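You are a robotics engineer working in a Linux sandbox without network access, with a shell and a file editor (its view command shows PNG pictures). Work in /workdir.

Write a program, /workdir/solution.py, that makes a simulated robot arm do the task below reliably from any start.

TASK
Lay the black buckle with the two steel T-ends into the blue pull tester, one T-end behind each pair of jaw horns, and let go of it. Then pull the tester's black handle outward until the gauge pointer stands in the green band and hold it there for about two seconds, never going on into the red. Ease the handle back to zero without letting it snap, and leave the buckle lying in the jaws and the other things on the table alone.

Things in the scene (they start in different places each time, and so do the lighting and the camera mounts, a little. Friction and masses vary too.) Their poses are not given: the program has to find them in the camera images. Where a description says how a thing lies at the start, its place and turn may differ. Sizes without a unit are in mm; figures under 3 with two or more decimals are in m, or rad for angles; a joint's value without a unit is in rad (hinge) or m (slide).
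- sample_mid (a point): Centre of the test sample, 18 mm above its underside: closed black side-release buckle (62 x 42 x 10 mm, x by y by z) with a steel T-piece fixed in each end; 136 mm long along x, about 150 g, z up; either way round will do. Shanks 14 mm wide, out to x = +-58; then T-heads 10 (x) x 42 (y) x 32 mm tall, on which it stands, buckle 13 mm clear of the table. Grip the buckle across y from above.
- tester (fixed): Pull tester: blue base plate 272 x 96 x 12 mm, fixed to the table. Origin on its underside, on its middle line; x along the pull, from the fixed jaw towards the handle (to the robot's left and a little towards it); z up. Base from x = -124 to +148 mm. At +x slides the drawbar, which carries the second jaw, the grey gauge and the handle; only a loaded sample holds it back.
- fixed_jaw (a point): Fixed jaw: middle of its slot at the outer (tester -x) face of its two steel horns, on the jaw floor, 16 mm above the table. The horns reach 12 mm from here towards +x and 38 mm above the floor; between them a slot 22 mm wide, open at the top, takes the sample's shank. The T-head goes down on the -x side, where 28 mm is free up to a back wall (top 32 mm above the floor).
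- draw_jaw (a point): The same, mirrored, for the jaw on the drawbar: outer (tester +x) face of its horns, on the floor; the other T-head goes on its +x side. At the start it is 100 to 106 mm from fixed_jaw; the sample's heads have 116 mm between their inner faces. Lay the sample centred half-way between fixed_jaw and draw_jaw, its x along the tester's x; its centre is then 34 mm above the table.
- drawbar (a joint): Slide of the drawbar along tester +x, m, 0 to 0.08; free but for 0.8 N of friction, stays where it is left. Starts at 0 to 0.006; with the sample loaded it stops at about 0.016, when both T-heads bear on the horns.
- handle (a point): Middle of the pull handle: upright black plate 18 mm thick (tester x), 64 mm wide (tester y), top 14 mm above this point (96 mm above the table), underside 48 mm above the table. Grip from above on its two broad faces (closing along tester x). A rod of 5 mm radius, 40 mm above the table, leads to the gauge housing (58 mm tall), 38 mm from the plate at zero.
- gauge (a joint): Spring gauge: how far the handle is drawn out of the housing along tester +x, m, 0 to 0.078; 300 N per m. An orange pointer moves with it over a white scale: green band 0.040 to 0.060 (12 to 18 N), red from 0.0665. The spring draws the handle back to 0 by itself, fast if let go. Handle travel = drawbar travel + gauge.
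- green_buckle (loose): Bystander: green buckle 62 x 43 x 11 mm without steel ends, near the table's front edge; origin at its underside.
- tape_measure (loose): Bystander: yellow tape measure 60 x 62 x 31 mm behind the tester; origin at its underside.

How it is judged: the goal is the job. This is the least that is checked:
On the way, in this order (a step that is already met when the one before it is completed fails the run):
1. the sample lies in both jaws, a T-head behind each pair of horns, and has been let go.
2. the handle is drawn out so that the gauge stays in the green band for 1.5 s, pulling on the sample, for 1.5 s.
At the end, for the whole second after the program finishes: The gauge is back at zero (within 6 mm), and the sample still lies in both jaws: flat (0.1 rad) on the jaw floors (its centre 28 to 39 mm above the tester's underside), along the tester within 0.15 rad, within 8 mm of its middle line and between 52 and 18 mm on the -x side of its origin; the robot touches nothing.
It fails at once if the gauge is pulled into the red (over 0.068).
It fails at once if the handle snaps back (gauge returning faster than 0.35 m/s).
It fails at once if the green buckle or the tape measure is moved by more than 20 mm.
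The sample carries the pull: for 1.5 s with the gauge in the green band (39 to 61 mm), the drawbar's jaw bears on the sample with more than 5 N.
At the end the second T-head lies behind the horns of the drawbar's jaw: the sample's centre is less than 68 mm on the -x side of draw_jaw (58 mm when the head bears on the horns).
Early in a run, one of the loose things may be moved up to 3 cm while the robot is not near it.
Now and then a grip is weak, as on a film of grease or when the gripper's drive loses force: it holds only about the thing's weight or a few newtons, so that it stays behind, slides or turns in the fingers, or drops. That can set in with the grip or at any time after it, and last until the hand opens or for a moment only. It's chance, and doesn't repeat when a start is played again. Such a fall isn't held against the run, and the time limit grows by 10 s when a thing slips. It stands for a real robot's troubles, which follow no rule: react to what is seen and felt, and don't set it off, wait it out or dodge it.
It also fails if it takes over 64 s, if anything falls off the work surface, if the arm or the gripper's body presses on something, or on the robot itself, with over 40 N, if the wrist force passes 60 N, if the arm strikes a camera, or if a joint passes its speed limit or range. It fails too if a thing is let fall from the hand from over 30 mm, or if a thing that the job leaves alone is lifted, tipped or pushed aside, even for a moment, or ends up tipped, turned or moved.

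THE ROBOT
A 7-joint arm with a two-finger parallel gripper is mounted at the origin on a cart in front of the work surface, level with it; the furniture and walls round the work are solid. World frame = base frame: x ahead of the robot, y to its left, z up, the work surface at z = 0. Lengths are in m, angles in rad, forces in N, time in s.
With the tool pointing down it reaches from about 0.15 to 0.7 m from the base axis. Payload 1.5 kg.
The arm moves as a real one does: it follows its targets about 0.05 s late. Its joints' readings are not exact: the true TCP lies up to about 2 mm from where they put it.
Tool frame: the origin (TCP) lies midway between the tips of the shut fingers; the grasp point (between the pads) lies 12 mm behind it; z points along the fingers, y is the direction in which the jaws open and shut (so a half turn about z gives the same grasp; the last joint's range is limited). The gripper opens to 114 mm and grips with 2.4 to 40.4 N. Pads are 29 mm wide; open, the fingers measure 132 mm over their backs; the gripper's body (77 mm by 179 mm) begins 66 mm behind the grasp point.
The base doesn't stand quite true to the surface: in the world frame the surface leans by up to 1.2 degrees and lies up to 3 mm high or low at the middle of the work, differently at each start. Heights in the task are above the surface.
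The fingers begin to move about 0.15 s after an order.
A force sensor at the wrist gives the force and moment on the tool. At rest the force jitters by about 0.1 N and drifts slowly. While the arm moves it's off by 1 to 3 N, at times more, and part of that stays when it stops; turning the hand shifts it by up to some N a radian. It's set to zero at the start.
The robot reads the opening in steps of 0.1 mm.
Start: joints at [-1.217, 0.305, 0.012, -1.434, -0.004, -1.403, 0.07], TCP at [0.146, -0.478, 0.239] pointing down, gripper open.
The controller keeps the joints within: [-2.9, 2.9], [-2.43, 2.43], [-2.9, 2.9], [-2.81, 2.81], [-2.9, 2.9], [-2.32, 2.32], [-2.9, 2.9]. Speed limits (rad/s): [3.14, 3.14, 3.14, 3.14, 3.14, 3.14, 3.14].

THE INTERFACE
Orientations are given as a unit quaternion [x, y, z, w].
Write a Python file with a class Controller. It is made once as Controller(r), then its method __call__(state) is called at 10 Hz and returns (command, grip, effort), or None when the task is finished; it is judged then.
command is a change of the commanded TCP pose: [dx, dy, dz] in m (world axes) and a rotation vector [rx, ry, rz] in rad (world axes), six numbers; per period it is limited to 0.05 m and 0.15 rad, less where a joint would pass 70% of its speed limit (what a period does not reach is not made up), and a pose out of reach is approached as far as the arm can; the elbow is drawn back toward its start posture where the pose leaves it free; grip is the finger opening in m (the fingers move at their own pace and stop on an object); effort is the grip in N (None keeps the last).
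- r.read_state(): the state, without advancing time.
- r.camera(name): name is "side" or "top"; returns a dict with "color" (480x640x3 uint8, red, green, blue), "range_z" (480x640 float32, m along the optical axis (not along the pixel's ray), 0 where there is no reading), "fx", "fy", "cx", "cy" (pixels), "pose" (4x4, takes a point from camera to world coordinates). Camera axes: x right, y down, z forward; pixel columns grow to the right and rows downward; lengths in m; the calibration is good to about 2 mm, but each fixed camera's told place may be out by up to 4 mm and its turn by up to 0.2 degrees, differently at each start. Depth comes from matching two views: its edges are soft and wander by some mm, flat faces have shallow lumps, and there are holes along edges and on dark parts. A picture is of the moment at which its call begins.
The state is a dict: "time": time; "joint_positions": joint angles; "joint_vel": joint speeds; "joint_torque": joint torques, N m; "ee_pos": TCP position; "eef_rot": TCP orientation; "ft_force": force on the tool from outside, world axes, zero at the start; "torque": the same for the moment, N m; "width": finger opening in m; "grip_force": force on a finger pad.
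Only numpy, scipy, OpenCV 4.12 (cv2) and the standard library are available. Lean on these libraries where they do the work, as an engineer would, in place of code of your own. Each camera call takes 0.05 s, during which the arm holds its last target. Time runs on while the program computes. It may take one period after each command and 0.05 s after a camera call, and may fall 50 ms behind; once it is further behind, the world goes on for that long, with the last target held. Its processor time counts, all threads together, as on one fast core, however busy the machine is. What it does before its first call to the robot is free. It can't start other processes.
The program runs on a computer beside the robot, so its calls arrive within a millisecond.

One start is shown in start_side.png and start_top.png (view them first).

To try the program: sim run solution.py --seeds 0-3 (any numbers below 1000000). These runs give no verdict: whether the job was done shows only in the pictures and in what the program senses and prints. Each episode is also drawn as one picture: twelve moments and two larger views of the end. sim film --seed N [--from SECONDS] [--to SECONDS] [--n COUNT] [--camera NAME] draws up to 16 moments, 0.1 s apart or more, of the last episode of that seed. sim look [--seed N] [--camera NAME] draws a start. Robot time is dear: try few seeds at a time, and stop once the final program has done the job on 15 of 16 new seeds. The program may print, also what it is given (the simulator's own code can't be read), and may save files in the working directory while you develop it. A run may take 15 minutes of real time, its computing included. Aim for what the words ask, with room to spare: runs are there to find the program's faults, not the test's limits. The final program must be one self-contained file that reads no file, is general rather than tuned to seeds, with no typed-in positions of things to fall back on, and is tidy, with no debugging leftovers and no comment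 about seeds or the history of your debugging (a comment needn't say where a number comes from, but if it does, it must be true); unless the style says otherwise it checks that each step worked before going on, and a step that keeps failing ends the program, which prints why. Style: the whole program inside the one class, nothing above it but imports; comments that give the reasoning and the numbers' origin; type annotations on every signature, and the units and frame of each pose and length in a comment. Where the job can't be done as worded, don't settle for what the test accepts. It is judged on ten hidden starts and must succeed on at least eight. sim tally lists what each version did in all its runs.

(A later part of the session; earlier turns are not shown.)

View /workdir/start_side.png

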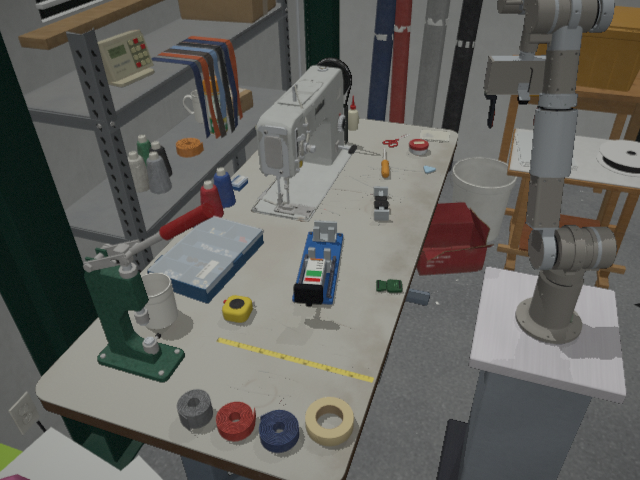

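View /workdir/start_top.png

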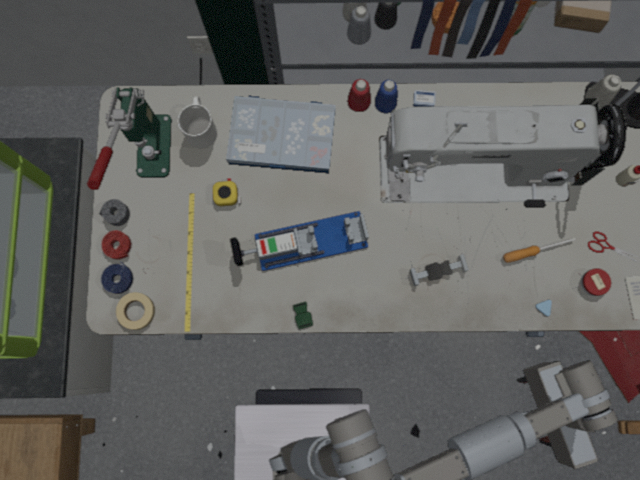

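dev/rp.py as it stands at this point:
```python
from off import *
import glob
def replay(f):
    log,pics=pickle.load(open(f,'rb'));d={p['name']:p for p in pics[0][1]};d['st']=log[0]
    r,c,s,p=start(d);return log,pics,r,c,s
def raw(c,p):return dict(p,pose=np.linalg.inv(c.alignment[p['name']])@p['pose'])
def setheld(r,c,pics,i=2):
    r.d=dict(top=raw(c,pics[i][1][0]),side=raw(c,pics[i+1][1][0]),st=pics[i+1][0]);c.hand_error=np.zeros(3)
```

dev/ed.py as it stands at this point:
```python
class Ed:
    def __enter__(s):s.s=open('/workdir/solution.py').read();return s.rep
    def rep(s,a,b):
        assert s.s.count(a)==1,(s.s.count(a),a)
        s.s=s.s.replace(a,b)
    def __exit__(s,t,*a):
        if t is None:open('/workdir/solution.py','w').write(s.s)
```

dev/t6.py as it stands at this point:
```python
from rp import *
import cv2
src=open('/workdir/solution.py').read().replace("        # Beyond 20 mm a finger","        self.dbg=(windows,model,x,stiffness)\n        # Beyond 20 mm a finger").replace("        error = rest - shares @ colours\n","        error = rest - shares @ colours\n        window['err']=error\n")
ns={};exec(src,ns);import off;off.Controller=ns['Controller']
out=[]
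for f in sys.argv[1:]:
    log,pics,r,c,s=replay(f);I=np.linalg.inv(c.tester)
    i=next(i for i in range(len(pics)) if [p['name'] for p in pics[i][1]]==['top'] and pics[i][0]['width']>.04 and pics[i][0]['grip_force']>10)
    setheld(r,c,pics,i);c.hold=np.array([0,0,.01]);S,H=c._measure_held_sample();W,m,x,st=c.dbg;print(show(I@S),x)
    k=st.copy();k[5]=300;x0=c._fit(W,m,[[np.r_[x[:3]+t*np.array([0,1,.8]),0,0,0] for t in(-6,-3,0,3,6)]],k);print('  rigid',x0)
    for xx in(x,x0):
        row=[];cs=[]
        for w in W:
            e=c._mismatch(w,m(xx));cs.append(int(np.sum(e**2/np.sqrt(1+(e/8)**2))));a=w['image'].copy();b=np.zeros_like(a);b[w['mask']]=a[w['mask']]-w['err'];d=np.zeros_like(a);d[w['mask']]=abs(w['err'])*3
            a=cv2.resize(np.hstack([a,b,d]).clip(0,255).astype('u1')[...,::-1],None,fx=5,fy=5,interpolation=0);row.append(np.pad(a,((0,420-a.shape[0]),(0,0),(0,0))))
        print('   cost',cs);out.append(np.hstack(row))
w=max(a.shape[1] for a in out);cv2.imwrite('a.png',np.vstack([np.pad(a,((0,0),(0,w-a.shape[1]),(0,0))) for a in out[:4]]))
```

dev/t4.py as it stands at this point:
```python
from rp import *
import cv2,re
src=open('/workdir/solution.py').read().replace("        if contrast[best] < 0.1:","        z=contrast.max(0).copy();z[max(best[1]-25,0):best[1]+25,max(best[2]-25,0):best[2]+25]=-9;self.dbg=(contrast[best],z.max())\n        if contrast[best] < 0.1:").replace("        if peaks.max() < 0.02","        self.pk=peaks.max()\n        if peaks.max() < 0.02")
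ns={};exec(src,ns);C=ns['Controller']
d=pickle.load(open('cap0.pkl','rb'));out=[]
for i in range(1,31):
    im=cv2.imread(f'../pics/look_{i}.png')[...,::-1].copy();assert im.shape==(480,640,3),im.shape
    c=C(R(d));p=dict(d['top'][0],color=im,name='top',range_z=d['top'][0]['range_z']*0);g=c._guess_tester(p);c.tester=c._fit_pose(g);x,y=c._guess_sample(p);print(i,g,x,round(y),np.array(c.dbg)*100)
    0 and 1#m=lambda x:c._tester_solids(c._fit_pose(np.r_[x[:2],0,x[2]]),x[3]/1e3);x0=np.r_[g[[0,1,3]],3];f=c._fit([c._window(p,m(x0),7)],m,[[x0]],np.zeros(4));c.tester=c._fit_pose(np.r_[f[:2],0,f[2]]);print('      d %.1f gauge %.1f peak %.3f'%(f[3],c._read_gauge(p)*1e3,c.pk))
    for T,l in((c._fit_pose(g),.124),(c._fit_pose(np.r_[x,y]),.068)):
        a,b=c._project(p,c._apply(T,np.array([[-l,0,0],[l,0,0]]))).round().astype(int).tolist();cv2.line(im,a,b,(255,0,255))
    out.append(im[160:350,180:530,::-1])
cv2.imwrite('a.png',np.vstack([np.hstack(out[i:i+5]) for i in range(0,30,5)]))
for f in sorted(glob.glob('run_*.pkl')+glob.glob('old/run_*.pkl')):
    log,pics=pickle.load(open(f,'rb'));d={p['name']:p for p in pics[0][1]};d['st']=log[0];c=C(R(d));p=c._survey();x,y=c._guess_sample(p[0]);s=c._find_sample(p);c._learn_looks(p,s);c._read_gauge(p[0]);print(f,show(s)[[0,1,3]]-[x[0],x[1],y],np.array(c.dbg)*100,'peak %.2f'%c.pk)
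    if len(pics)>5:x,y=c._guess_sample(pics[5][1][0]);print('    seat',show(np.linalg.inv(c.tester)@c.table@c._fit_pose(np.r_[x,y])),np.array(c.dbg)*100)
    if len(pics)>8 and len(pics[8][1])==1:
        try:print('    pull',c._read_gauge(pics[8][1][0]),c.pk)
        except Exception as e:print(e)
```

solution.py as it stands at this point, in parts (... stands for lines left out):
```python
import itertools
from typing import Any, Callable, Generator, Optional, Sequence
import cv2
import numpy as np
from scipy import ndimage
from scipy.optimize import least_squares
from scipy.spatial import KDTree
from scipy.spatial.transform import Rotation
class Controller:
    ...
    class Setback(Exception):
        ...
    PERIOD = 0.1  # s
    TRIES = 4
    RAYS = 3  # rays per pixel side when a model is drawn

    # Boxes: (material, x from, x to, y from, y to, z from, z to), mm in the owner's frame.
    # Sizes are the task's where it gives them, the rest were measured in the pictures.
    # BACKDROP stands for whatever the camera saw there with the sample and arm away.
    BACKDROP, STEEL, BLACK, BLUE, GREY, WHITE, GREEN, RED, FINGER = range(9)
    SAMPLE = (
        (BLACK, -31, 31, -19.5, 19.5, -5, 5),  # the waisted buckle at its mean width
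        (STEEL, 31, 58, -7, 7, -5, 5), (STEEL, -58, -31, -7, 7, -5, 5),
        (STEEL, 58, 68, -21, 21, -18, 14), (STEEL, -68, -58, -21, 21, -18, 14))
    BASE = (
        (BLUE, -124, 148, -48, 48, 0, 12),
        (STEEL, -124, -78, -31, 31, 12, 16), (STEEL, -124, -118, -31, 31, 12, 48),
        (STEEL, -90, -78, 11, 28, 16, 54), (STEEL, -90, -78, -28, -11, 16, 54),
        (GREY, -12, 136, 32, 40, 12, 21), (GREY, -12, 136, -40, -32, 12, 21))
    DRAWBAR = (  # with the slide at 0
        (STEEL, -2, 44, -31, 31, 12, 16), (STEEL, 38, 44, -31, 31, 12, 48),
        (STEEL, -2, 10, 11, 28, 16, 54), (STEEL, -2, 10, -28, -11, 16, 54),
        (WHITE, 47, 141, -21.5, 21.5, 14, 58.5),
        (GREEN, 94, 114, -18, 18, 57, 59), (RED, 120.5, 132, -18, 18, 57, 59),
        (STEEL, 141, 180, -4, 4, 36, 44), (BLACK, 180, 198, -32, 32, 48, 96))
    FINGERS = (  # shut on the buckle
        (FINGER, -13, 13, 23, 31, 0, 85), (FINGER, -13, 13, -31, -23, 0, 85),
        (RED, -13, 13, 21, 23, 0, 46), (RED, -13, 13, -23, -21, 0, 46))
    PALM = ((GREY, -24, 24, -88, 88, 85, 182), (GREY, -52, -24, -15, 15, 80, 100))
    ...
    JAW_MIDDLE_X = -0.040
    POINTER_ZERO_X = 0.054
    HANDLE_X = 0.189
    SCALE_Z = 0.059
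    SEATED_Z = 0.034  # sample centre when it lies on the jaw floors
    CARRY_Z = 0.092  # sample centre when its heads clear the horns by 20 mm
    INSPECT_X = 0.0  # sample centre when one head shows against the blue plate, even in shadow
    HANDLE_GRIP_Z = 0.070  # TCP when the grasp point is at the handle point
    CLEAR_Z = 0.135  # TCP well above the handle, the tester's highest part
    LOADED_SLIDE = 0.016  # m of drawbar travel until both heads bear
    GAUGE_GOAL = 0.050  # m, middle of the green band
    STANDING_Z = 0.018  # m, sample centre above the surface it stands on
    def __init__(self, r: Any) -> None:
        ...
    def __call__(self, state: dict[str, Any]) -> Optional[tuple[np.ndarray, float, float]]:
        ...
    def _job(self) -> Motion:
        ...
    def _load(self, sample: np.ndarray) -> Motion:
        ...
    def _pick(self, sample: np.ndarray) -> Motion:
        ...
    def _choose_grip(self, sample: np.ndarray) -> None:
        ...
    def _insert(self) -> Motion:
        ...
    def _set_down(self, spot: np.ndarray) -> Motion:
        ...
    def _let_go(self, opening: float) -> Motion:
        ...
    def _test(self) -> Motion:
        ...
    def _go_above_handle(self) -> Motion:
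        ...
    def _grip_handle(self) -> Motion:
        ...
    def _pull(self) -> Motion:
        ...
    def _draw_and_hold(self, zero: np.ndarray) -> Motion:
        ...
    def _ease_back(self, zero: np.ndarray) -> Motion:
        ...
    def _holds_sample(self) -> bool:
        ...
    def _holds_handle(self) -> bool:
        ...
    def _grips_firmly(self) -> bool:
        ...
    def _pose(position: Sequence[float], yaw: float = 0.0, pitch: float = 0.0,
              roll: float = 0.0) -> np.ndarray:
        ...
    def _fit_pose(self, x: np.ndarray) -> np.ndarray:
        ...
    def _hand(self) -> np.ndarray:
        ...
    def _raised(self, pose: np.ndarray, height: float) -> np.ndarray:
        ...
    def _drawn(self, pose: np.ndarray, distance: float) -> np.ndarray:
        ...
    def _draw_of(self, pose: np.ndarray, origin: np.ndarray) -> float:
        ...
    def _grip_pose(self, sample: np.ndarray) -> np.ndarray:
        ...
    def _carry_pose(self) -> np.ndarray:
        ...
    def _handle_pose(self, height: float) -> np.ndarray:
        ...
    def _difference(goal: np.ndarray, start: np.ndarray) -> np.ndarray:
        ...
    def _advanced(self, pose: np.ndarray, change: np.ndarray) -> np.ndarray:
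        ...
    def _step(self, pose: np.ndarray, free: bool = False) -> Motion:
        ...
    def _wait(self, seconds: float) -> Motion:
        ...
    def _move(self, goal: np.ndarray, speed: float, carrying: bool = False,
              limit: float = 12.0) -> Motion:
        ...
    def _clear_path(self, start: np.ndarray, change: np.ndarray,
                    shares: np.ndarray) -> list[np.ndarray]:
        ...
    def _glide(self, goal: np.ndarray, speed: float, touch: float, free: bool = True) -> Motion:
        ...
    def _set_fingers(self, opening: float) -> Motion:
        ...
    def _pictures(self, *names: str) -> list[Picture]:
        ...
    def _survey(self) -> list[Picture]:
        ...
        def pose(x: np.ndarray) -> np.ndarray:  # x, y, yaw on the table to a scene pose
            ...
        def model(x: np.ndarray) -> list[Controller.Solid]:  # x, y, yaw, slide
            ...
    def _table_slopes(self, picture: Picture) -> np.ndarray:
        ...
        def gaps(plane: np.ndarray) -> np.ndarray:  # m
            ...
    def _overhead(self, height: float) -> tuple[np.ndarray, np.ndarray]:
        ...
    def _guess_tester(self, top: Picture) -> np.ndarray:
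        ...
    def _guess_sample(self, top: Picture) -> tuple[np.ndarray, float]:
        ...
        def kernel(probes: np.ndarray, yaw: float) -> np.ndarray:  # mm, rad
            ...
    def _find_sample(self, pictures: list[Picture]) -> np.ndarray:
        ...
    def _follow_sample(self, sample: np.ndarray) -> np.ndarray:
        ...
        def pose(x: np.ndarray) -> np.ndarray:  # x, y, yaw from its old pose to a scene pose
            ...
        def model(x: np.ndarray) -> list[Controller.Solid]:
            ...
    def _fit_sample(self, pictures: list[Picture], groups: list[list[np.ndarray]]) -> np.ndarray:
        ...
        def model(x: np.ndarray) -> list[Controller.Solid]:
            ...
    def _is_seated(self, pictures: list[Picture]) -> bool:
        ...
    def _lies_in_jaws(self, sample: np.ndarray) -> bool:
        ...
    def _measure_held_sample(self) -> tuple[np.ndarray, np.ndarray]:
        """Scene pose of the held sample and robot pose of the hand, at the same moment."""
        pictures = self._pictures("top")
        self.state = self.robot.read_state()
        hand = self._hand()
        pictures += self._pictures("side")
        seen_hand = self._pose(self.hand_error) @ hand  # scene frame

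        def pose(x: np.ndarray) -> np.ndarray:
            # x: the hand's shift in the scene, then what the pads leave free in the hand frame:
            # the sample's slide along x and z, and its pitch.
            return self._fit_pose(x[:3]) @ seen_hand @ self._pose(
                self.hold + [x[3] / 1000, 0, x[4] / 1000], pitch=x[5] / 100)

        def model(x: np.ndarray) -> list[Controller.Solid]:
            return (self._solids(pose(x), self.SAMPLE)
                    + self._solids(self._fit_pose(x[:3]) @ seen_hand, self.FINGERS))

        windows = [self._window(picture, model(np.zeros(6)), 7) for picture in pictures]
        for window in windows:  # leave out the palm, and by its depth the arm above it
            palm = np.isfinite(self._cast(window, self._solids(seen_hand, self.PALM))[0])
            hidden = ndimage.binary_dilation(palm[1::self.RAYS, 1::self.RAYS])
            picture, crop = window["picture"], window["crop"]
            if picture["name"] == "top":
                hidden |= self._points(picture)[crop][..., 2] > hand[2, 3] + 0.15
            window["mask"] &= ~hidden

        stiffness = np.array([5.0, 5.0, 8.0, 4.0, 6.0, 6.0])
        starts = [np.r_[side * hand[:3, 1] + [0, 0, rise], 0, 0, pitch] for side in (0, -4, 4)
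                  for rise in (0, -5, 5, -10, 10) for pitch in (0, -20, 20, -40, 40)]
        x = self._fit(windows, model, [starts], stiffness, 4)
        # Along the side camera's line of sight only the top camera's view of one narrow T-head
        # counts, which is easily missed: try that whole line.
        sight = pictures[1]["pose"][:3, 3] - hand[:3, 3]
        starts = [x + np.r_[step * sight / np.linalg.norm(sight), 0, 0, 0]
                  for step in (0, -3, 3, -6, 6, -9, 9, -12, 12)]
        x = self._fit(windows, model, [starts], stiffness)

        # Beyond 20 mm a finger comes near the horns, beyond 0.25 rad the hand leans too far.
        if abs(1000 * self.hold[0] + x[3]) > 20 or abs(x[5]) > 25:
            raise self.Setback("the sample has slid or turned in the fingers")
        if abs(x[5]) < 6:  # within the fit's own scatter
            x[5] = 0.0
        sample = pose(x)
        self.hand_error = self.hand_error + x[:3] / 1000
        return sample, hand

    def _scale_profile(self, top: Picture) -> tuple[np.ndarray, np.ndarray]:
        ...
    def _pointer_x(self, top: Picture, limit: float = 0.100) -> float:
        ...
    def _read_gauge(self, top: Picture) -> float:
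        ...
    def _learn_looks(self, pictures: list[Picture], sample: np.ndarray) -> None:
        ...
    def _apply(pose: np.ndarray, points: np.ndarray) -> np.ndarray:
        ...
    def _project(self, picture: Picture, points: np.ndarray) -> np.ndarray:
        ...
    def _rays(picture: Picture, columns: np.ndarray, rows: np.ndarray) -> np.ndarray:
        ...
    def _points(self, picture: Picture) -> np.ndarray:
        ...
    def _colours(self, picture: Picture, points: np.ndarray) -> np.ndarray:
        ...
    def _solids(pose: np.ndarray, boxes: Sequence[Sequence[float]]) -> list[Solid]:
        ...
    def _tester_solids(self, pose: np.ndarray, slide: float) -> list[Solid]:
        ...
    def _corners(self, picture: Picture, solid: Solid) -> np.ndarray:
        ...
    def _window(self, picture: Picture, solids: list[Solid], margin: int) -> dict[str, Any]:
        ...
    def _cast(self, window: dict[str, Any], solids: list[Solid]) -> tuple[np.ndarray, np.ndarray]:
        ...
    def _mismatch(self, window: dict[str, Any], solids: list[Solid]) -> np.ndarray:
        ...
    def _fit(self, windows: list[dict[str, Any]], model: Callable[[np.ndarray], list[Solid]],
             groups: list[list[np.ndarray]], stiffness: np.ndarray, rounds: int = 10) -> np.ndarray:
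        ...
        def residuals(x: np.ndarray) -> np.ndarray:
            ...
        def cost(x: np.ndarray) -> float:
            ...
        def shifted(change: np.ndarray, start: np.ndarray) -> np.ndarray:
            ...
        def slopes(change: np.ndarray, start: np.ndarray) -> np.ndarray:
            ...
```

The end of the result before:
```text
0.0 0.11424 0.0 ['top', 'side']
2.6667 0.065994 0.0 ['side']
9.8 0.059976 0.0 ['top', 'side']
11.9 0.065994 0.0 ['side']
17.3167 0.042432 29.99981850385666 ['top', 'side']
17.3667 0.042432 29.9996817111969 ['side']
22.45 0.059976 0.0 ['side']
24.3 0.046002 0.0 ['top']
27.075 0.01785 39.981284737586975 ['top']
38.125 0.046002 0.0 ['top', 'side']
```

```bash
cd /workdir/dev; sed -i "s/if \[p\['name'\] for p in pics\[i\]\[1\]\]==\['top'\] and /if /" t6.py; OMP_NUM_THREADS=1 python3 t6.py run_505_87.pkl run_584_-60.pkl run_588_36.pkl
```

View /workdir/dev/a.png

```text
[505.6  87.2   0.  178.8  -1.6] 5.6 [-0.  -0.1 -0.  -0.  -0. ] [ 507.5 -191.9   13.2  -48.5    0.4] t 2.25 0.70 gauge -0.5
[   5.    -5.5   98.8 -314.1   -7.8] [ 5.1  4.2  1.  -2.1  4.9 -7.8]
  rigid [ 5.4  3.5 -0.8 -3.1  2.5 -0. ]
   cost [41382, 252870]
   cost [37893, 272919]
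[584.8 -60.5   0.  189.9  -0.5] 0.7 [-0.   0.1  0.  -0.   0. ] [ 449.5 -377.9   18.1  106.     0.1] t 1.68 0.68 gauge -0.0
[ -1.4   0.3  91.6 314.    0.1] [ 2.  -0.3  1.1 -0.4 -1.1  0. ]
  rigid [ 2.2 -0.9  0.8 -1.2 -0.4 -0. ]
   cost [22619, 195331]
   cost [22114, 195268]
[588.9  36.2   0.  178.3  -0.2] 5.6 [ 0.  0. -0.  0. -0.] [ 497.3 -327.8   19.4   98.7    0.7] t 2.09 0.79 gauge -0.0
[ -0.4   2.3  88.8 314.1  -0. ] [-0.9 -0.5 -1.3 -0.7 -1.6  0. ]
  rigid [-1.6  0.5 -0.3  0.7 -1.4  0.1]
   cost [43873, 237432]
   cost [45428, 229941]
```

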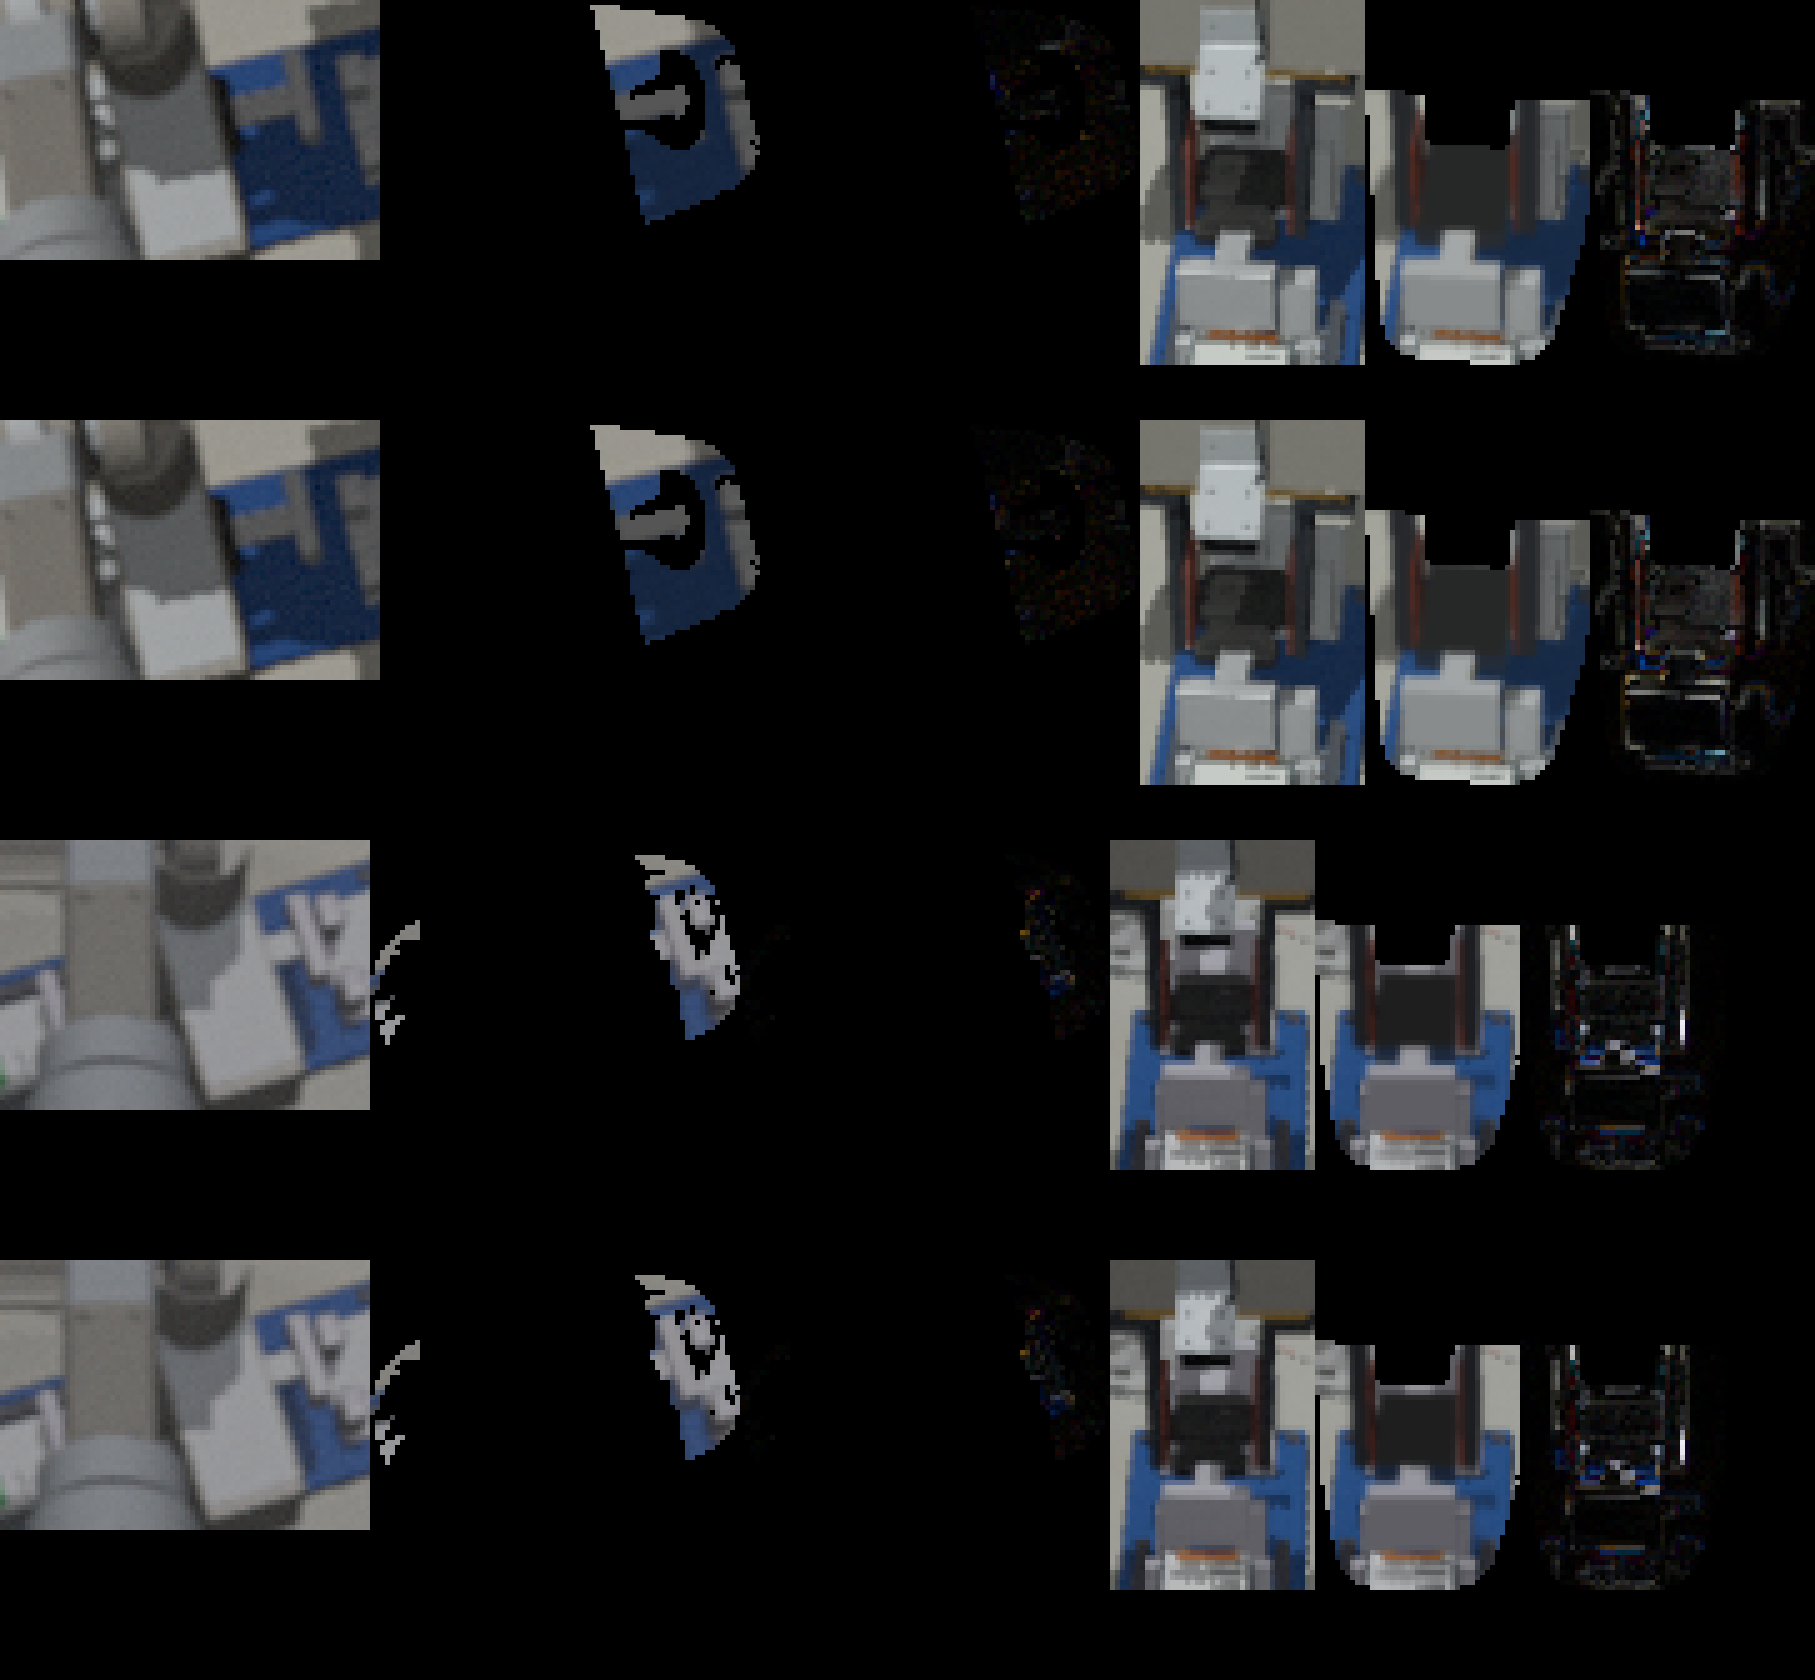

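```bash
cd /workdir/dev; cat > t7.py <<'E'
from rp import *
from scipy.optimize import least_squares
S=[]
for f in sorted(glob.glob('run_*.pkl')+glob.glob('old/run_*.pkl')):
    log,pics,r,c,s=replay(f);c.backdrops={}
    for p in c._pictures('top','side'):
        m=lambda x:c._solids(s@c._fit_pose(np.r_[x[:2],0,x[2]]),c.SAMPLE);w=c._window(p,m(np.zeros(3)),6);x=c._fit([w],m,[[np.zeros(3)]],np.zeros(3));S.append((c,w,s@c._fit_pose(np.r_[x[:2],0,x[2]])))
def boxes(v):
    l,w,z0,z1,s0,s1=v;B,T=c.BLACK,c.STEEL
    return((B,-l,l,-w,w,z0,z1),(T,l,58,-7,7,s0,s1),(T,-58,-l,-7,7,s0,s1))+c.SAMPLE[3:]
f=lambda v:np.concatenate([c._mismatch(w,c._solids(T,boxes(v))) for c,w,T in S])
print(least_squares(f,[31,19.5,-5,5,-5,5],lambda x:np.stack([(f(x+e)-f(x-e))/1.6 for e in .8*np.eye(6)],1),loss='soft_l1',f_scale=8,max_nfev=12).x)
E
OMP_NUM_THREADS=1 python3 t7.py | tail -1
```

```text
[29.2 16.1 -3.7  5.1 -0.2  5. ]
```

```bash
cd /workdir/dev; python3 - <<'E'
from ed import Ed
with Ed() as rep:
    rep('''        (BLACK, -31, 31, -19.5, 19.5, -5, 5),  # the waisted buckle at its mean width
        (STEEL, 31, 58, -7, 7, -5, 5), (STEEL, -58, -31, -7, 7, -5, 5),''','''        (BLACK, -29, 29, -18, 18, -4, 5),  # smaller than the buckle, which is waisted and rounded
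        (STEEL, 29, 58, -7, 7, -5, 5), (STEEL, -58, -29, -7, 7, -5, 5),''')
    rep('''                hidden |= self._points(picture)[crop][..., 2] > hand[2, 3] + 0.15
''','''                arm = ((self._points(picture)[crop][..., 2] > hand[2, 3] + 0.15)
                       & (picture["range_z"][crop] > 0))
                hidden |= ndimage.binary_dilation(arm, iterations=2)  # depth has holes at edges
''')
    rep('''        x = self._fit(windows, model, [starts], stiffness, 4)
''','''        x = self._fit(windows, model, [starts], stiffness, 5)
        if abs(x[5]) < 12:  # little enough to settle on the jaw floors, and too little to measure
            x[5], stiffness[5] = 0.0, 300.0
''')
    rep('''        if abs(x[5]) < 6:  # within the fit's own scatter
            x[5] = 0.0
''','')
E
OMP_NUM_THREADS=1 python3 t6.py run_505_87.pkl run_584_-60.pkl run_588_36.pkl run_561_-39.pkl old/run_* | grep -v cost
```

```text
[505.6  87.2   0.  178.8  -1.6] 5.6 [-0.  -0.1 -0.  -0.  -0. ] [ 507.6 -191.8   13.2  -48.1    0.4] t 2.60 0.98 gauge -0.5
[   5.9   -5.6   95.4 -314.1   -0. ] [ 5.1  4.6  1.1 -2.7  1.4 -0.1]
  rigid [ 4.4  6.9  2.7 -0.4 -0.1 -0.1]
[584.8 -60.5   0.  189.9  -0.5] 0.7 [-0.   0.1  0.  -0.   0. ] [ 449.5 -378.3   18.1  105.8    0.1] t 1.58 0.59 gauge -0.0
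[ -1.    0.3  92.7 314.    0.1] [ 2.1 -0.5  1.1 -1.  -0.  -0. ]
  rigid [ 2.3 -0.8  0.8 -1.3  0.3 -0. ]
[588.9  36.2   0.  178.3  -0.2] 5.6 [ 0.  0. -0.  0. -0.] [ 497.5 -328.4   19.4   98.3    0.7] t 1.45 0.74 gauge -0.0
[ -0.8   2.5  89.7 314.1   0. ] [-1.2  0.1 -0.4  0.3 -1.6  0. ]
  rigid [-1.4  0.4 -0.3  0.7 -0.9  0. ]
[561.5 -39.1   0.  186.5  -1.8] 1.7 [-0.   0.1  0.   0.   0. ] [ 389.7 -235.3   14.7  124.6   -1.7] t 1.22 0.56 gauge -0.0
[   1.2   -0.2   93.1 -314.1    0.4] [-2.5  6.2  7.9 -5.1 -6.7  0.1]
  rigid [-2.3  5.5  7.4 -5.8 -5.7  0. ]
[505.2 -34.1   0.  212.7  -0.7] 0.5 [-0.1  0.1  0.  -0.   0. ] [ 416.4 -323.6   19.5  122.     0.6] t 1.61 0.71 gauge -0.0
[-42.6   2.7  87.3 313.7   0. ] [-0.8 -0.1  1.4  1.2 -1.7  0. ]
  rigid [-0.3 -1.6  0.5 -0.4 -0.6  0. ]
[505.6  87.2   0.  178.8  -1.6] 5.4 [-0.  -0.1 -0.  -0.  -0. ] [ 507.6 -191.9   13.2  -48.2    0.4] t 1.73 0.66 gauge -0.5
[-36.3  -5.2  93.8 314.   -5.7] [ 5.8  2.2 -0.7 -0.7  5.2 -5.7]
  rigid [ 6.1  2.  -1.8 -1.6  4.  -0. ]
[595.2 -46.7  -0.  175.7  -1.2] 5.4 [-0.   0.1  0.  -0.  -0. ] [ 431.3 -224.2   15.9  -23.4    0.3] t 1.81 0.56 gauge -0.0
[ -41.8   -2.1   86.8 -314.1   -0.1] [ 2.4 -1.5 -1.8  1.9  0.1 -0. ]
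  rigid [ 2.3 -0.8 -1.2  2.6 -0.5 -0. ]
[597.4  60.8   0.1 198.2   0.8] 1.9 [-0. -0. -0. -0. -0.] [ 562.7 -373.7   16.2  -16.6   -2.4] t 1.25 0.67 gauge 0.5
[ -44.7    1.7   82.9 -313.9    0. ] [ 1.1 -4.   2.3  1.  -6.7  0. ]
  rigid [ 0.9 -3.6  2.5  1.3 -6.5  0. ]
```

```bash
cd /workdir; sed -n 60,440p solution.py; awk 'length>100' solution.py
```

```text
        (STEEL, 141, 180, -4, 4, 36, 44), (BLACK, 180, 198, -32, 32, 48, 96))
    FINGERS = (  # shut on the buckle
        (FINGER, -13, 13, 23, 31, 0, 85), (FINGER, -13, 13, -31, -23, 0, 85),
        (RED, -13, 13, 21, 23, 0, 46), (RED, -13, 13, -23, -21, 0, 46))
    PALM = ((GREY, -24, 24, -88, 88, 85, 182), (GREY, -52, -24, -15, 15, 80, 100))

    # Tester frame, m, with the slide at 0; they follow from the boxes above.
    JAW_MIDDLE_X = -0.040
    POINTER_ZERO_X = 0.054
    HANDLE_X = 0.189
    SCALE_Z = 0.059
    SEATED_Z = 0.034  # sample centre when it lies on the jaw floors
    CARRY_Z = 0.092  # sample centre when its heads clear the horns by 20 mm
    INSPECT_X = 0.0  # sample centre when one head shows against the blue plate, even in shadow
    HANDLE_GRIP_Z = 0.070  # TCP when the grasp point is at the handle point
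    CLEAR_Z = 0.135  # TCP well above the handle, the tester's highest part
    LOADED_SLIDE = 0.016  # m of drawbar travel until both heads bear
    GAUGE_GOAL = 0.050  # m, middle of the green band
    STANDING_Z = 0.018  # m, sample centre above the surface it stands on

    def __init__(self, r: Any) -> None:
        self.robot = r
        self.state = r.read_state()
        self.home = self._hand()  # robot frame; from here the arm hides nothing
        self.target = self.home.copy()  # commanded hand pose, robot frame
        self.opening = self.state["width"]  # m
        self.effort = 30.0  # N
        self.hold = np.zeros(3)  # where the sample's centre is meant to be, m, hand frame
        self.table = np.eye(4)  # scene frame
        self.tester = np.eye(4)  # scene frame
        self.slide = 0.0  # drawbar travel, m
        self.hand_error = np.zeros(3)  # hand in the scene minus hand in the robot frame, m
        self.alignment = {"top": np.eye(4), "side": np.eye(4)}  # a camera's world to scene
        self.backdrops: dict[str, np.ndarray] = {}
        self.black_levels = {"top": 255.0, "side": 255.0}  # the brightest that black may look
        self.obstacles = KDTree(np.empty((0, 2)))  # scene x, y (m) of things as tall as the palm
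        self.job = self._job()

    def __call__(self, state: dict[str, Any]) -> Optional[tuple[np.ndarray, float, float]]:
        self.state = state
        try:
            command = next(self.job)
        except StopIteration:
            return None
        except self.Setback as reason:
            print(f"Giving up: {reason}.")
            return None
        return command, self.opening, self.effort

    # ---------------------------------------------------------------- the job

    def _job(self) -> Motion:
        pictures = self._survey()
        sample = self._find_sample(pictures)
        self._learn_looks(pictures, sample)
        yield from self._load(sample)
        yield from self._test()
        yield from self._move(self.home, 0.3)
        pictures = self._pictures("top", "side")
        if not self._is_seated(pictures):
            raise self.Setback("the sample no longer lies in the jaws after the pull")
        if abs(self._read_gauge(pictures[0])) > 0.005:
            raise self.Setback("the gauge did not return to zero")
        print("Done: sample tested, gauge at zero, sample left in the jaws.")

    def _load(self, sample: np.ndarray) -> Motion:
        """Gets the sample (scene pose) into the jaws; ends with the hand above the handle."""
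        free_spot = sample  # where it can be set down for a new grip
        for _ in range(self.TRIES):
            try:
                yield from self._pick(sample)
                yield from self._insert()
                yield from self._let_go(0.060)
                # From above the jaws the hand hides the sample from the top camera only,
                # from above the handle it hides it from the side camera only.
                side = self._pictures("side")
                yield from self._go_above_handle()
                if self._is_seated(self._pictures("top") + side):
                    return
                raise self.Setback("the sample does not lie in both jaws")
            except self.Setback as reason:
                print(f"Loading: {reason}.")
            if self._holds_sample():
                yield from self._set_down(free_spot)
            yield from self._let_go(0.060)
            yield from self._move(self.home, 0.3)
            sample = self._find_sample(self._pictures("top", "side"))
            if self._lies_in_jaws(sample):  # it fell into place
                yield from self._go_above_handle()
                return
        raise self.Setback(f"the sample was not loaded in {self.TRIES} tries")

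    def _pick(self, sample: np.ndarray) -> Motion:
        """Grips the buckle (scene pose) and lifts it to where it clears the horns."""
        self.effort = 30.0  # N; twenty times the sample's weight
        self._choose_grip(sample)
        yield from self._move(self._raised(self._grip_pose(sample), 0.09), 0.28)
        sample = self._follow_sample(sample)
        self._choose_grip(sample)
        grip = self._grip_pose(sample)
        # The last 50 mm go by touch, as the tester's back wall may stand close by.
        yield from self._move(self._raised(grip, 0.05), 0.1)
        yield from self._glide(grip, 0.04, 5.0)
        if self._hand()[2, 3] - grip[2, 3] > self.hold[2]:  # the tips are not down at the buckle
            raise self.Setback("the fingers landed on something above the buckle")
        yield from self._set_fingers(0.0)
        if not (self._holds_sample() and self._grips_firmly()):
            raise self.Setback("the fingers did not close firmly on the buckle")
        # A sample that came to rest aslant on the tester must rise until its lower end is clear.
        rise = max(self._carry_pose()[2, 3] - grip[2, 3] + 0.068 * abs(sample[2, 0]), 0.02)
        yield from self._move(self._raised(grip, rise), 0.08, carrying=True)
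        if not self._grips_firmly():
            raise self.Setback("the grip on the buckle has weakened")

    def _choose_grip(self, sample: np.ndarray) -> None:
        """Sets the opening and hold for a sample (scene pose) that keep clear of the tester."""
        # Lengths in m, the preferred first. The openings leave 12 or 7 mm on each side of the
        # buckle; a depth of 10 mm keeps the tips 8 mm off the table.
        options = list(itertools.product(
            (0.010, 0.005), (0.0, -0.006, 0.006, -0.012, 0.012), (0.066, 0.056)))
        solids = self._tester_solids(self.tester, self.slide)
        clashes = []
        for depth, shift, opening in options:
            self.hold = np.array([shift, 0, depth])
            # What the fingers sweep as they come down and shut, hand frame, m, with 2 mm spare.
            across = np.linspace(0.021, opening / 2 + 0.012, 6)
            swept = np.array(list(itertools.product(
                np.linspace(-0.0165, 0.0165, 7), np.r_[across, -across], (-0.002, 0.01, 0.03))))
            swept = self._apply(self._grip_pose(sample), swept) + self.hand_error
            inside = 0
            for pose, low, high, _ in solids:
                local = self._apply(np.linalg.inv(pose), swept)
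                inside += np.all((local > low) & (local < high), axis=1).sum()
            clashes.append(inside)
        depth, shift, self.opening = options[int(np.argmin(clashes))]
        self.hold = np.array([shift, 0, depth])

    def _insert(self) -> Motion:
        """Carries the sample over the jaws, lines it up by sight and lowers it by touch."""
        # Steps to the side of a spot that proved blocked; tester frame, m, about the play there.
        along = itertools.cycle(([-0.005, 0, 0], [0.005, 0, 0]))
        across = itertools.cycle(([0, -0.004, 0], [0, 0.004, 0]))
        search = np.zeros(3)
        for _ in range(3):  # the spot itself and one to either side
            yield from self._move(self._carry_pose(), 0.16, carrying=True)
            yield from self._wait(0.3)
            sample, hand = self._measure_held_sample()
            goal = self.tester @ self._pose(
                search + [self.JAW_MIDDLE_X + self.slide / 2, 0, self.SEATED_Z], yaw=np.pi)
            seat = goal @ np.linalg.inv(sample) @ hand  # robot frame
            above = self._raised(seat, self.CARRY_Z - self.SEATED_Z)
            yield from self._move(above, 0.06, carrying=True)
            # Aim 4 mm past the floor, so that touch ends the descent; 1.5 N of it is the weight.
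            yield from self._glide(self._raised(seat, -0.004), 0.025, 3.0)
            if not self._holds_sample():
                raise self.Setback("the sample slipped out of the fingers above the jaws")
            short = self._hand()[2, 3] - seat[2, 3]
            if short < 0.010:
                return
            # A shank lands on a horn 25 mm short, a head on a wall or horn 32 or 38 mm short.
            print(f"Loading: the sample touched down {short * 1000:.0f} mm above the jaw floors.")
            search = np.array(next(along if short > 0.030 else across))
            yield from self._move(above, 0.06, carrying=True)
        raise self.Setback("the sample does not go down into the jaws")

    def _set_down(self, spot: np.ndarray) -> Motion:
        """Stands a badly held sample on the table at spot (scene pose), which levels it."""
        grip = self._grip_pose(spot)
        height = self._carry_pose()[2, 3] + 0.02  # robot frame, m; an end may hang down
        try:
            if np.linalg.norm(grip[:2, 3] - self.target[:2, 3]) > 0.04:
                for place in (self.target, grip):
                    yield from self._move(self._raised(place, height - place[2, 3]), 0.15,
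                                          carrying=True)
            else:  # still where it was picked up, give or take the 3 cm it may have been moved
                grip = self._raised(self.target, grip[2, 3] - self.target[2, 3])
            yield from self._glide(grip, 0.05, 12.0)
        except self.Setback as reason:
            print(f"Setting down: {reason}.")

    def _let_go(self, opening: float) -> Motion:
        """Opens the fingers to opening (m) and rises clear of the tester."""
        yield from self._set_fingers(opening)
        rise = self._handle_pose(self.CLEAR_Z)[2, 3] - self.target[2, 3]
        yield from self._move(self._raised(self.target, max(rise, 0.0)), 0.13, limit=30.0)

    def _test(self) -> Motion:
        """Does the pull, with a new grip after any setback; ends clear above the handle."""
        for _ in range(self.TRIES):
            try:
                yield from self._grip_handle()
                yield from self._pull()
                yield from self._let_go(0.046)
                return
            except self.Setback as reason:
                print(f"Pulling: {reason}.")
            yield from self._let_go(0.046)
            self.slide = self._pointer_x(self._pictures("top")[0]) - self.POINTER_ZERO_X
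            yield from self._go_above_handle()
        raise self.Setback(f"the pull did not work in {self.TRIES} tries")

    def _go_above_handle(self) -> Motion:
        self.opening = 0.046  # m; leaves 14 mm on each side of the handle
        yield from self._move(self._handle_pose(self.CLEAR_Z), 0.25)

    def _grip_handle(self) -> Motion:
        self.effort = 40.0  # N; the spring's 15 N bear on one finger and try to open the hand
        grip = self._handle_pose(self.HANDLE_GRIP_Z)
        if not (yield from self._glide(grip, 0.06, 7.0)):
            raise self.Setback("a finger landed on the handle")
        yield from self._set_fingers(0.0)
        if not self._holds_handle():
            raise self.Setback("the fingers did not close firmly on the handle")

    def _pull(self) -> Motion:
        """Draws the gripped handle to the green band, and back to zero whatever happens."""
        # The pointer moves with the handle, so it ties the arm's readings to the gauge.
        slack = self.POINTER_ZERO_X + self.LOADED_SLIDE - self._pointer_x(self._pictures("top")[0])
        zero = self._drawn(self.target, self._draw_of(self._hand(), self.target) + slack)
        try:
            yield from self._draw_and_hold(zero)
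        except self.Setback:
            yield from self._ease_back(zero)
            raise
        yield from self._ease_back(zero)

    def _draw_and_hold(self, zero: np.ndarray) -> Motion:
        """zero: hand pose (robot frame) at which the sample bears and the gauge reads 0."""
        rest = self.state["ft_force"].copy()
        deadline = self.state["time"] + 10.0
        held_since = self.state["time"]
        while self.state["time"] - held_since < 2.0:
            gauge = reach = self._draw_of(self._hand(), zero)  # m
            load = (rest - self.state["ft_force"]) @ self.tester[:3, 0]  # N
            if not self._holds_handle():
                raise self.Setback("the grip on the handle gave way")
            # Red begins at 66.5 mm and 20 N; at 30 mm a held spring pulls with 9 N.
            if reach > 0.060 or load > 21.0:
                raise self.Setback("the pull came too near the red")
            if reach > 0.030 and load < 4.0:
                raise self.Setback("the sample does not hold the drawbar back")
            if self.state["time"] > deadline:
                raise self.Setback("the pointer did not settle in the green band")
            if reach > 0.035:
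                gauge = self._read_gauge(self._pictures("top")[0])
            error = self.GAUGE_GOAL - gauge
            if abs(error) > 0.007:
                held_since = self.state["time"]
            # The arm yields about 10 mm under the load, so the target is led by feedback.
            step = float(np.clip(0.3 * error, -0.003, 0.003))
            yield from self._step(self._drawn(self.target, step))

    def _ease_back(self, zero: np.ndarray) -> Motion:
        """Returns the hand to zero (robot frame) at a tenth of the speed that counts as a snap."""
        if self._draw_of(self.target, zero) > 0:
            yield from self._glide(zero, 0.035, np.inf, free=False)
        yield from self._wait(0.3)

    def _holds_sample(self) -> bool:
        # The buckle is 42 mm wide, less at its waist; open or empty fingers press on nothing.
        return self.opening == 0.0 and 0.030 < self.state["width"] < 0.048

    def _holds_handle(self) -> bool:
        return 0.015 < self.state["width"] < 0.022 and self._grips_firmly()  # an 18 mm plate

    def _grips_firmly(self) -> bool:
        return self.state["grip_force"] > 0.5 * self.effort

    # ---------------------------------------------------------------- poses

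    @staticmethod
    def _pose(position: Sequence[float], yaw: float = 0.0, pitch: float = 0.0,
              roll: float = 0.0) -> np.ndarray:
        """Pose from a position (m) and angles (rad) in the parent frame."""
        pose = np.eye(4)
        pose[:3, :3] = Rotation.from_euler("ZYX", [yaw, pitch, roll]).as_matrix()
        pose[:3, 3] = position
        return pose

    def _fit_pose(self, x: np.ndarray) -> np.ndarray:
        """Pose from fit parameters: x, y, z in mm, then yaw and perhaps pitch in 0.01 rad."""
        return self._pose(x[:3] / 1000, *(x[3:] / 100))

    def _hand(self) -> np.ndarray:
        """The hand's pose by the arm's readings, robot frame."""
        pose = self._pose(self.state["ee_pos"])
        pose[:3, :3] = Rotation.from_quat(self.state["eef_rot"]).as_matrix() * [1, -1, -1]
        return pose

    def _raised(self, pose: np.ndarray, height: float) -> np.ndarray:
        """pose (robot frame), height (m) further up."""
        return self._pose([0, 0, height]) @ pose

    def _drawn(self, pose: np.ndarray, distance: float) -> np.ndarray:
        """pose (robot frame), distance (m) further along the pull."""
        return self._pose(distance * self.tester[:3, 0]) @ pose

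    def _draw_of(self, pose: np.ndarray, origin: np.ndarray) -> float:
        """How far (m) pose lies beyond origin along the pull; both in the robot frame."""
        return float((pose[:3, 3] - origin[:3, 3]) @ self.tester[:3, 0])

    def _grip_pose(self, sample: np.ndarray) -> np.ndarray:
        """Hand pose (robot frame) that holds a sample at the given scene pose."""
        # Of the two ways round, hand x against the pull is nearest the start posture and keeps
        # the bracket on the hand's side off the T-head that the top camera has to see.
        yaw = np.pi if sample[:3, 0] @ self.tester[:3, 0] > 0 else 0.0
        return (self._pose(-self.hand_error) @ sample @ self._pose([0, 0, 0], yaw)
                @ self._pose(-self.hold))

    def _carry_pose(self) -> np.ndarray:
        """Hand pose (robot frame) that shows the sample to both cameras above the tester."""
        return self._grip_pose(self.tester @ self._pose([self.INSPECT_X, 0, self.CARRY_Z]))

    def _handle_pose(self, height: float) -> np.ndarray:
        """Hand pose (robot frame) astride the handle, the TCP at height (m, tester frame)."""
        return (self._pose(-self.hand_error) @ self.tester
                @ self._pose([self.HANDLE_X + self.slide, 0, height], yaw=-np.pi / 2))

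    # ---------------------------------------------------------------- motion

    @staticmethod
    def _difference(goal: np.ndarray, start: np.ndarray) -> np.ndarray:
        """Shift (m) and rotation vector (rad) from start to goal, robot frame."""
        turn = Rotation.from_matrix(goal[:3, :3] @ start[:3, :3].T).as_rotvec()
        return np.r_[goal[:3, 3] - start[:3, 3], turn]

    def _advanced(self, pose: np.ndarray, change: np.ndarray) -> np.ndarray:
        """pose after a shift (m) and rotation vector (rad), robot frame."""
        result = self._pose(pose[:3, 3] + change[:3])
        result[:3, :3] = Rotation.from_rotvec(change[3:]).as_matrix() @ pose[:3, :3]
        return result

    def _step(self, pose: np.ndarray, free: bool = False) -> Motion:
        """Commands pose (robot frame) for one period; free says that nothing holds the hand."""
        command = self._difference(pose, self.target)
        yield command
        self.target = pose
        if free:
            # Commands are relative, so the controller's target is known only through readings,
            # which joint friction makes wander by 2 mm: average them over some 25 periods.
            # The arm is half a period behind its target.
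            expected = self._advanced(pose, -command / 2)
            self.target = self._advanced(pose, 0.04 * self._difference(self._hand(), expected))

    def _wait(self, seconds: float) -> Motion:
        for _ in range(round(seconds / self.PERIOD)):
            yield np.zeros(6)

    def _move(self, goal: np.ndarray, speed: float, carrying: bool = False,
              limit: float = 12.0) -> Motion:
        """Eases to goal (robot frame) at a mean speed (m/s); over limit (N) is a collision."""
        start, rest = self.target, self.state["ft_force"].copy()
        change = self._difference(goal, start)
        # Turning at a mean 0.9 rad/s peaks just under the limit of 0.15 rad per period.
        seconds = max(np.linalg.norm(change[:3]) / speed, np.linalg.norm(change[3:]) / 0.9, 0.3)
        times = np.linspace(0, 1, int(np.ceil(seconds / self.PERIOD)) + 1)
        for pose in self._clear_path(start, change, times ** 2 * (3 - 2 * times))[1:]:
            yield from self._step(pose, free=True)
            if carrying and not self._holds_sample():
                raise self.Setback("the sample slipped out of the fingers")
            if np.linalg.norm(self.state["ft_force"] - rest) > limit:
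                yield from self._step(self._hand())
                raise self.Setback("the hand ran into something")

    def _clear_path(self, start: np.ndarray, change: np.ndarray,
                    shares: np.ndarray) -> list[np.ndarray]:
        """Poses (robot frame) at shares of change, bowed towards the robot round tall things."""
        line = [self._advanced(start, share * change) for share in shares]
        # The gripper's 77 x 179 mm body lies within 55 mm of this line in the hand frame (m).
        spine = np.array([[0, y, 0.12] for y in (-0.051, 0.0, 0.051)])
        for bow in (0.0, 0.03, 0.06, 0.09):  # m, half-way
            path = [self._pose([-4 * bow * share * (1 - share), 0, 0]) @ pose
                    for share, pose in zip(shares, line)]
            spines = np.array([self._apply(pose, spine)[:, :2] for pose in path])
            room = self.obstacles.query(spines)[0].min(axis=1)
            # Keep 25 mm to spare, unless the ends themselves have less.
            if room.min() >= min(0.080, room[0] - 0.003, room[-1] - 0.003):
                break
        return path

    def _glide(self, goal: np.ndarray, speed: float, touch: float, free: bool = True) -> Motion:
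```

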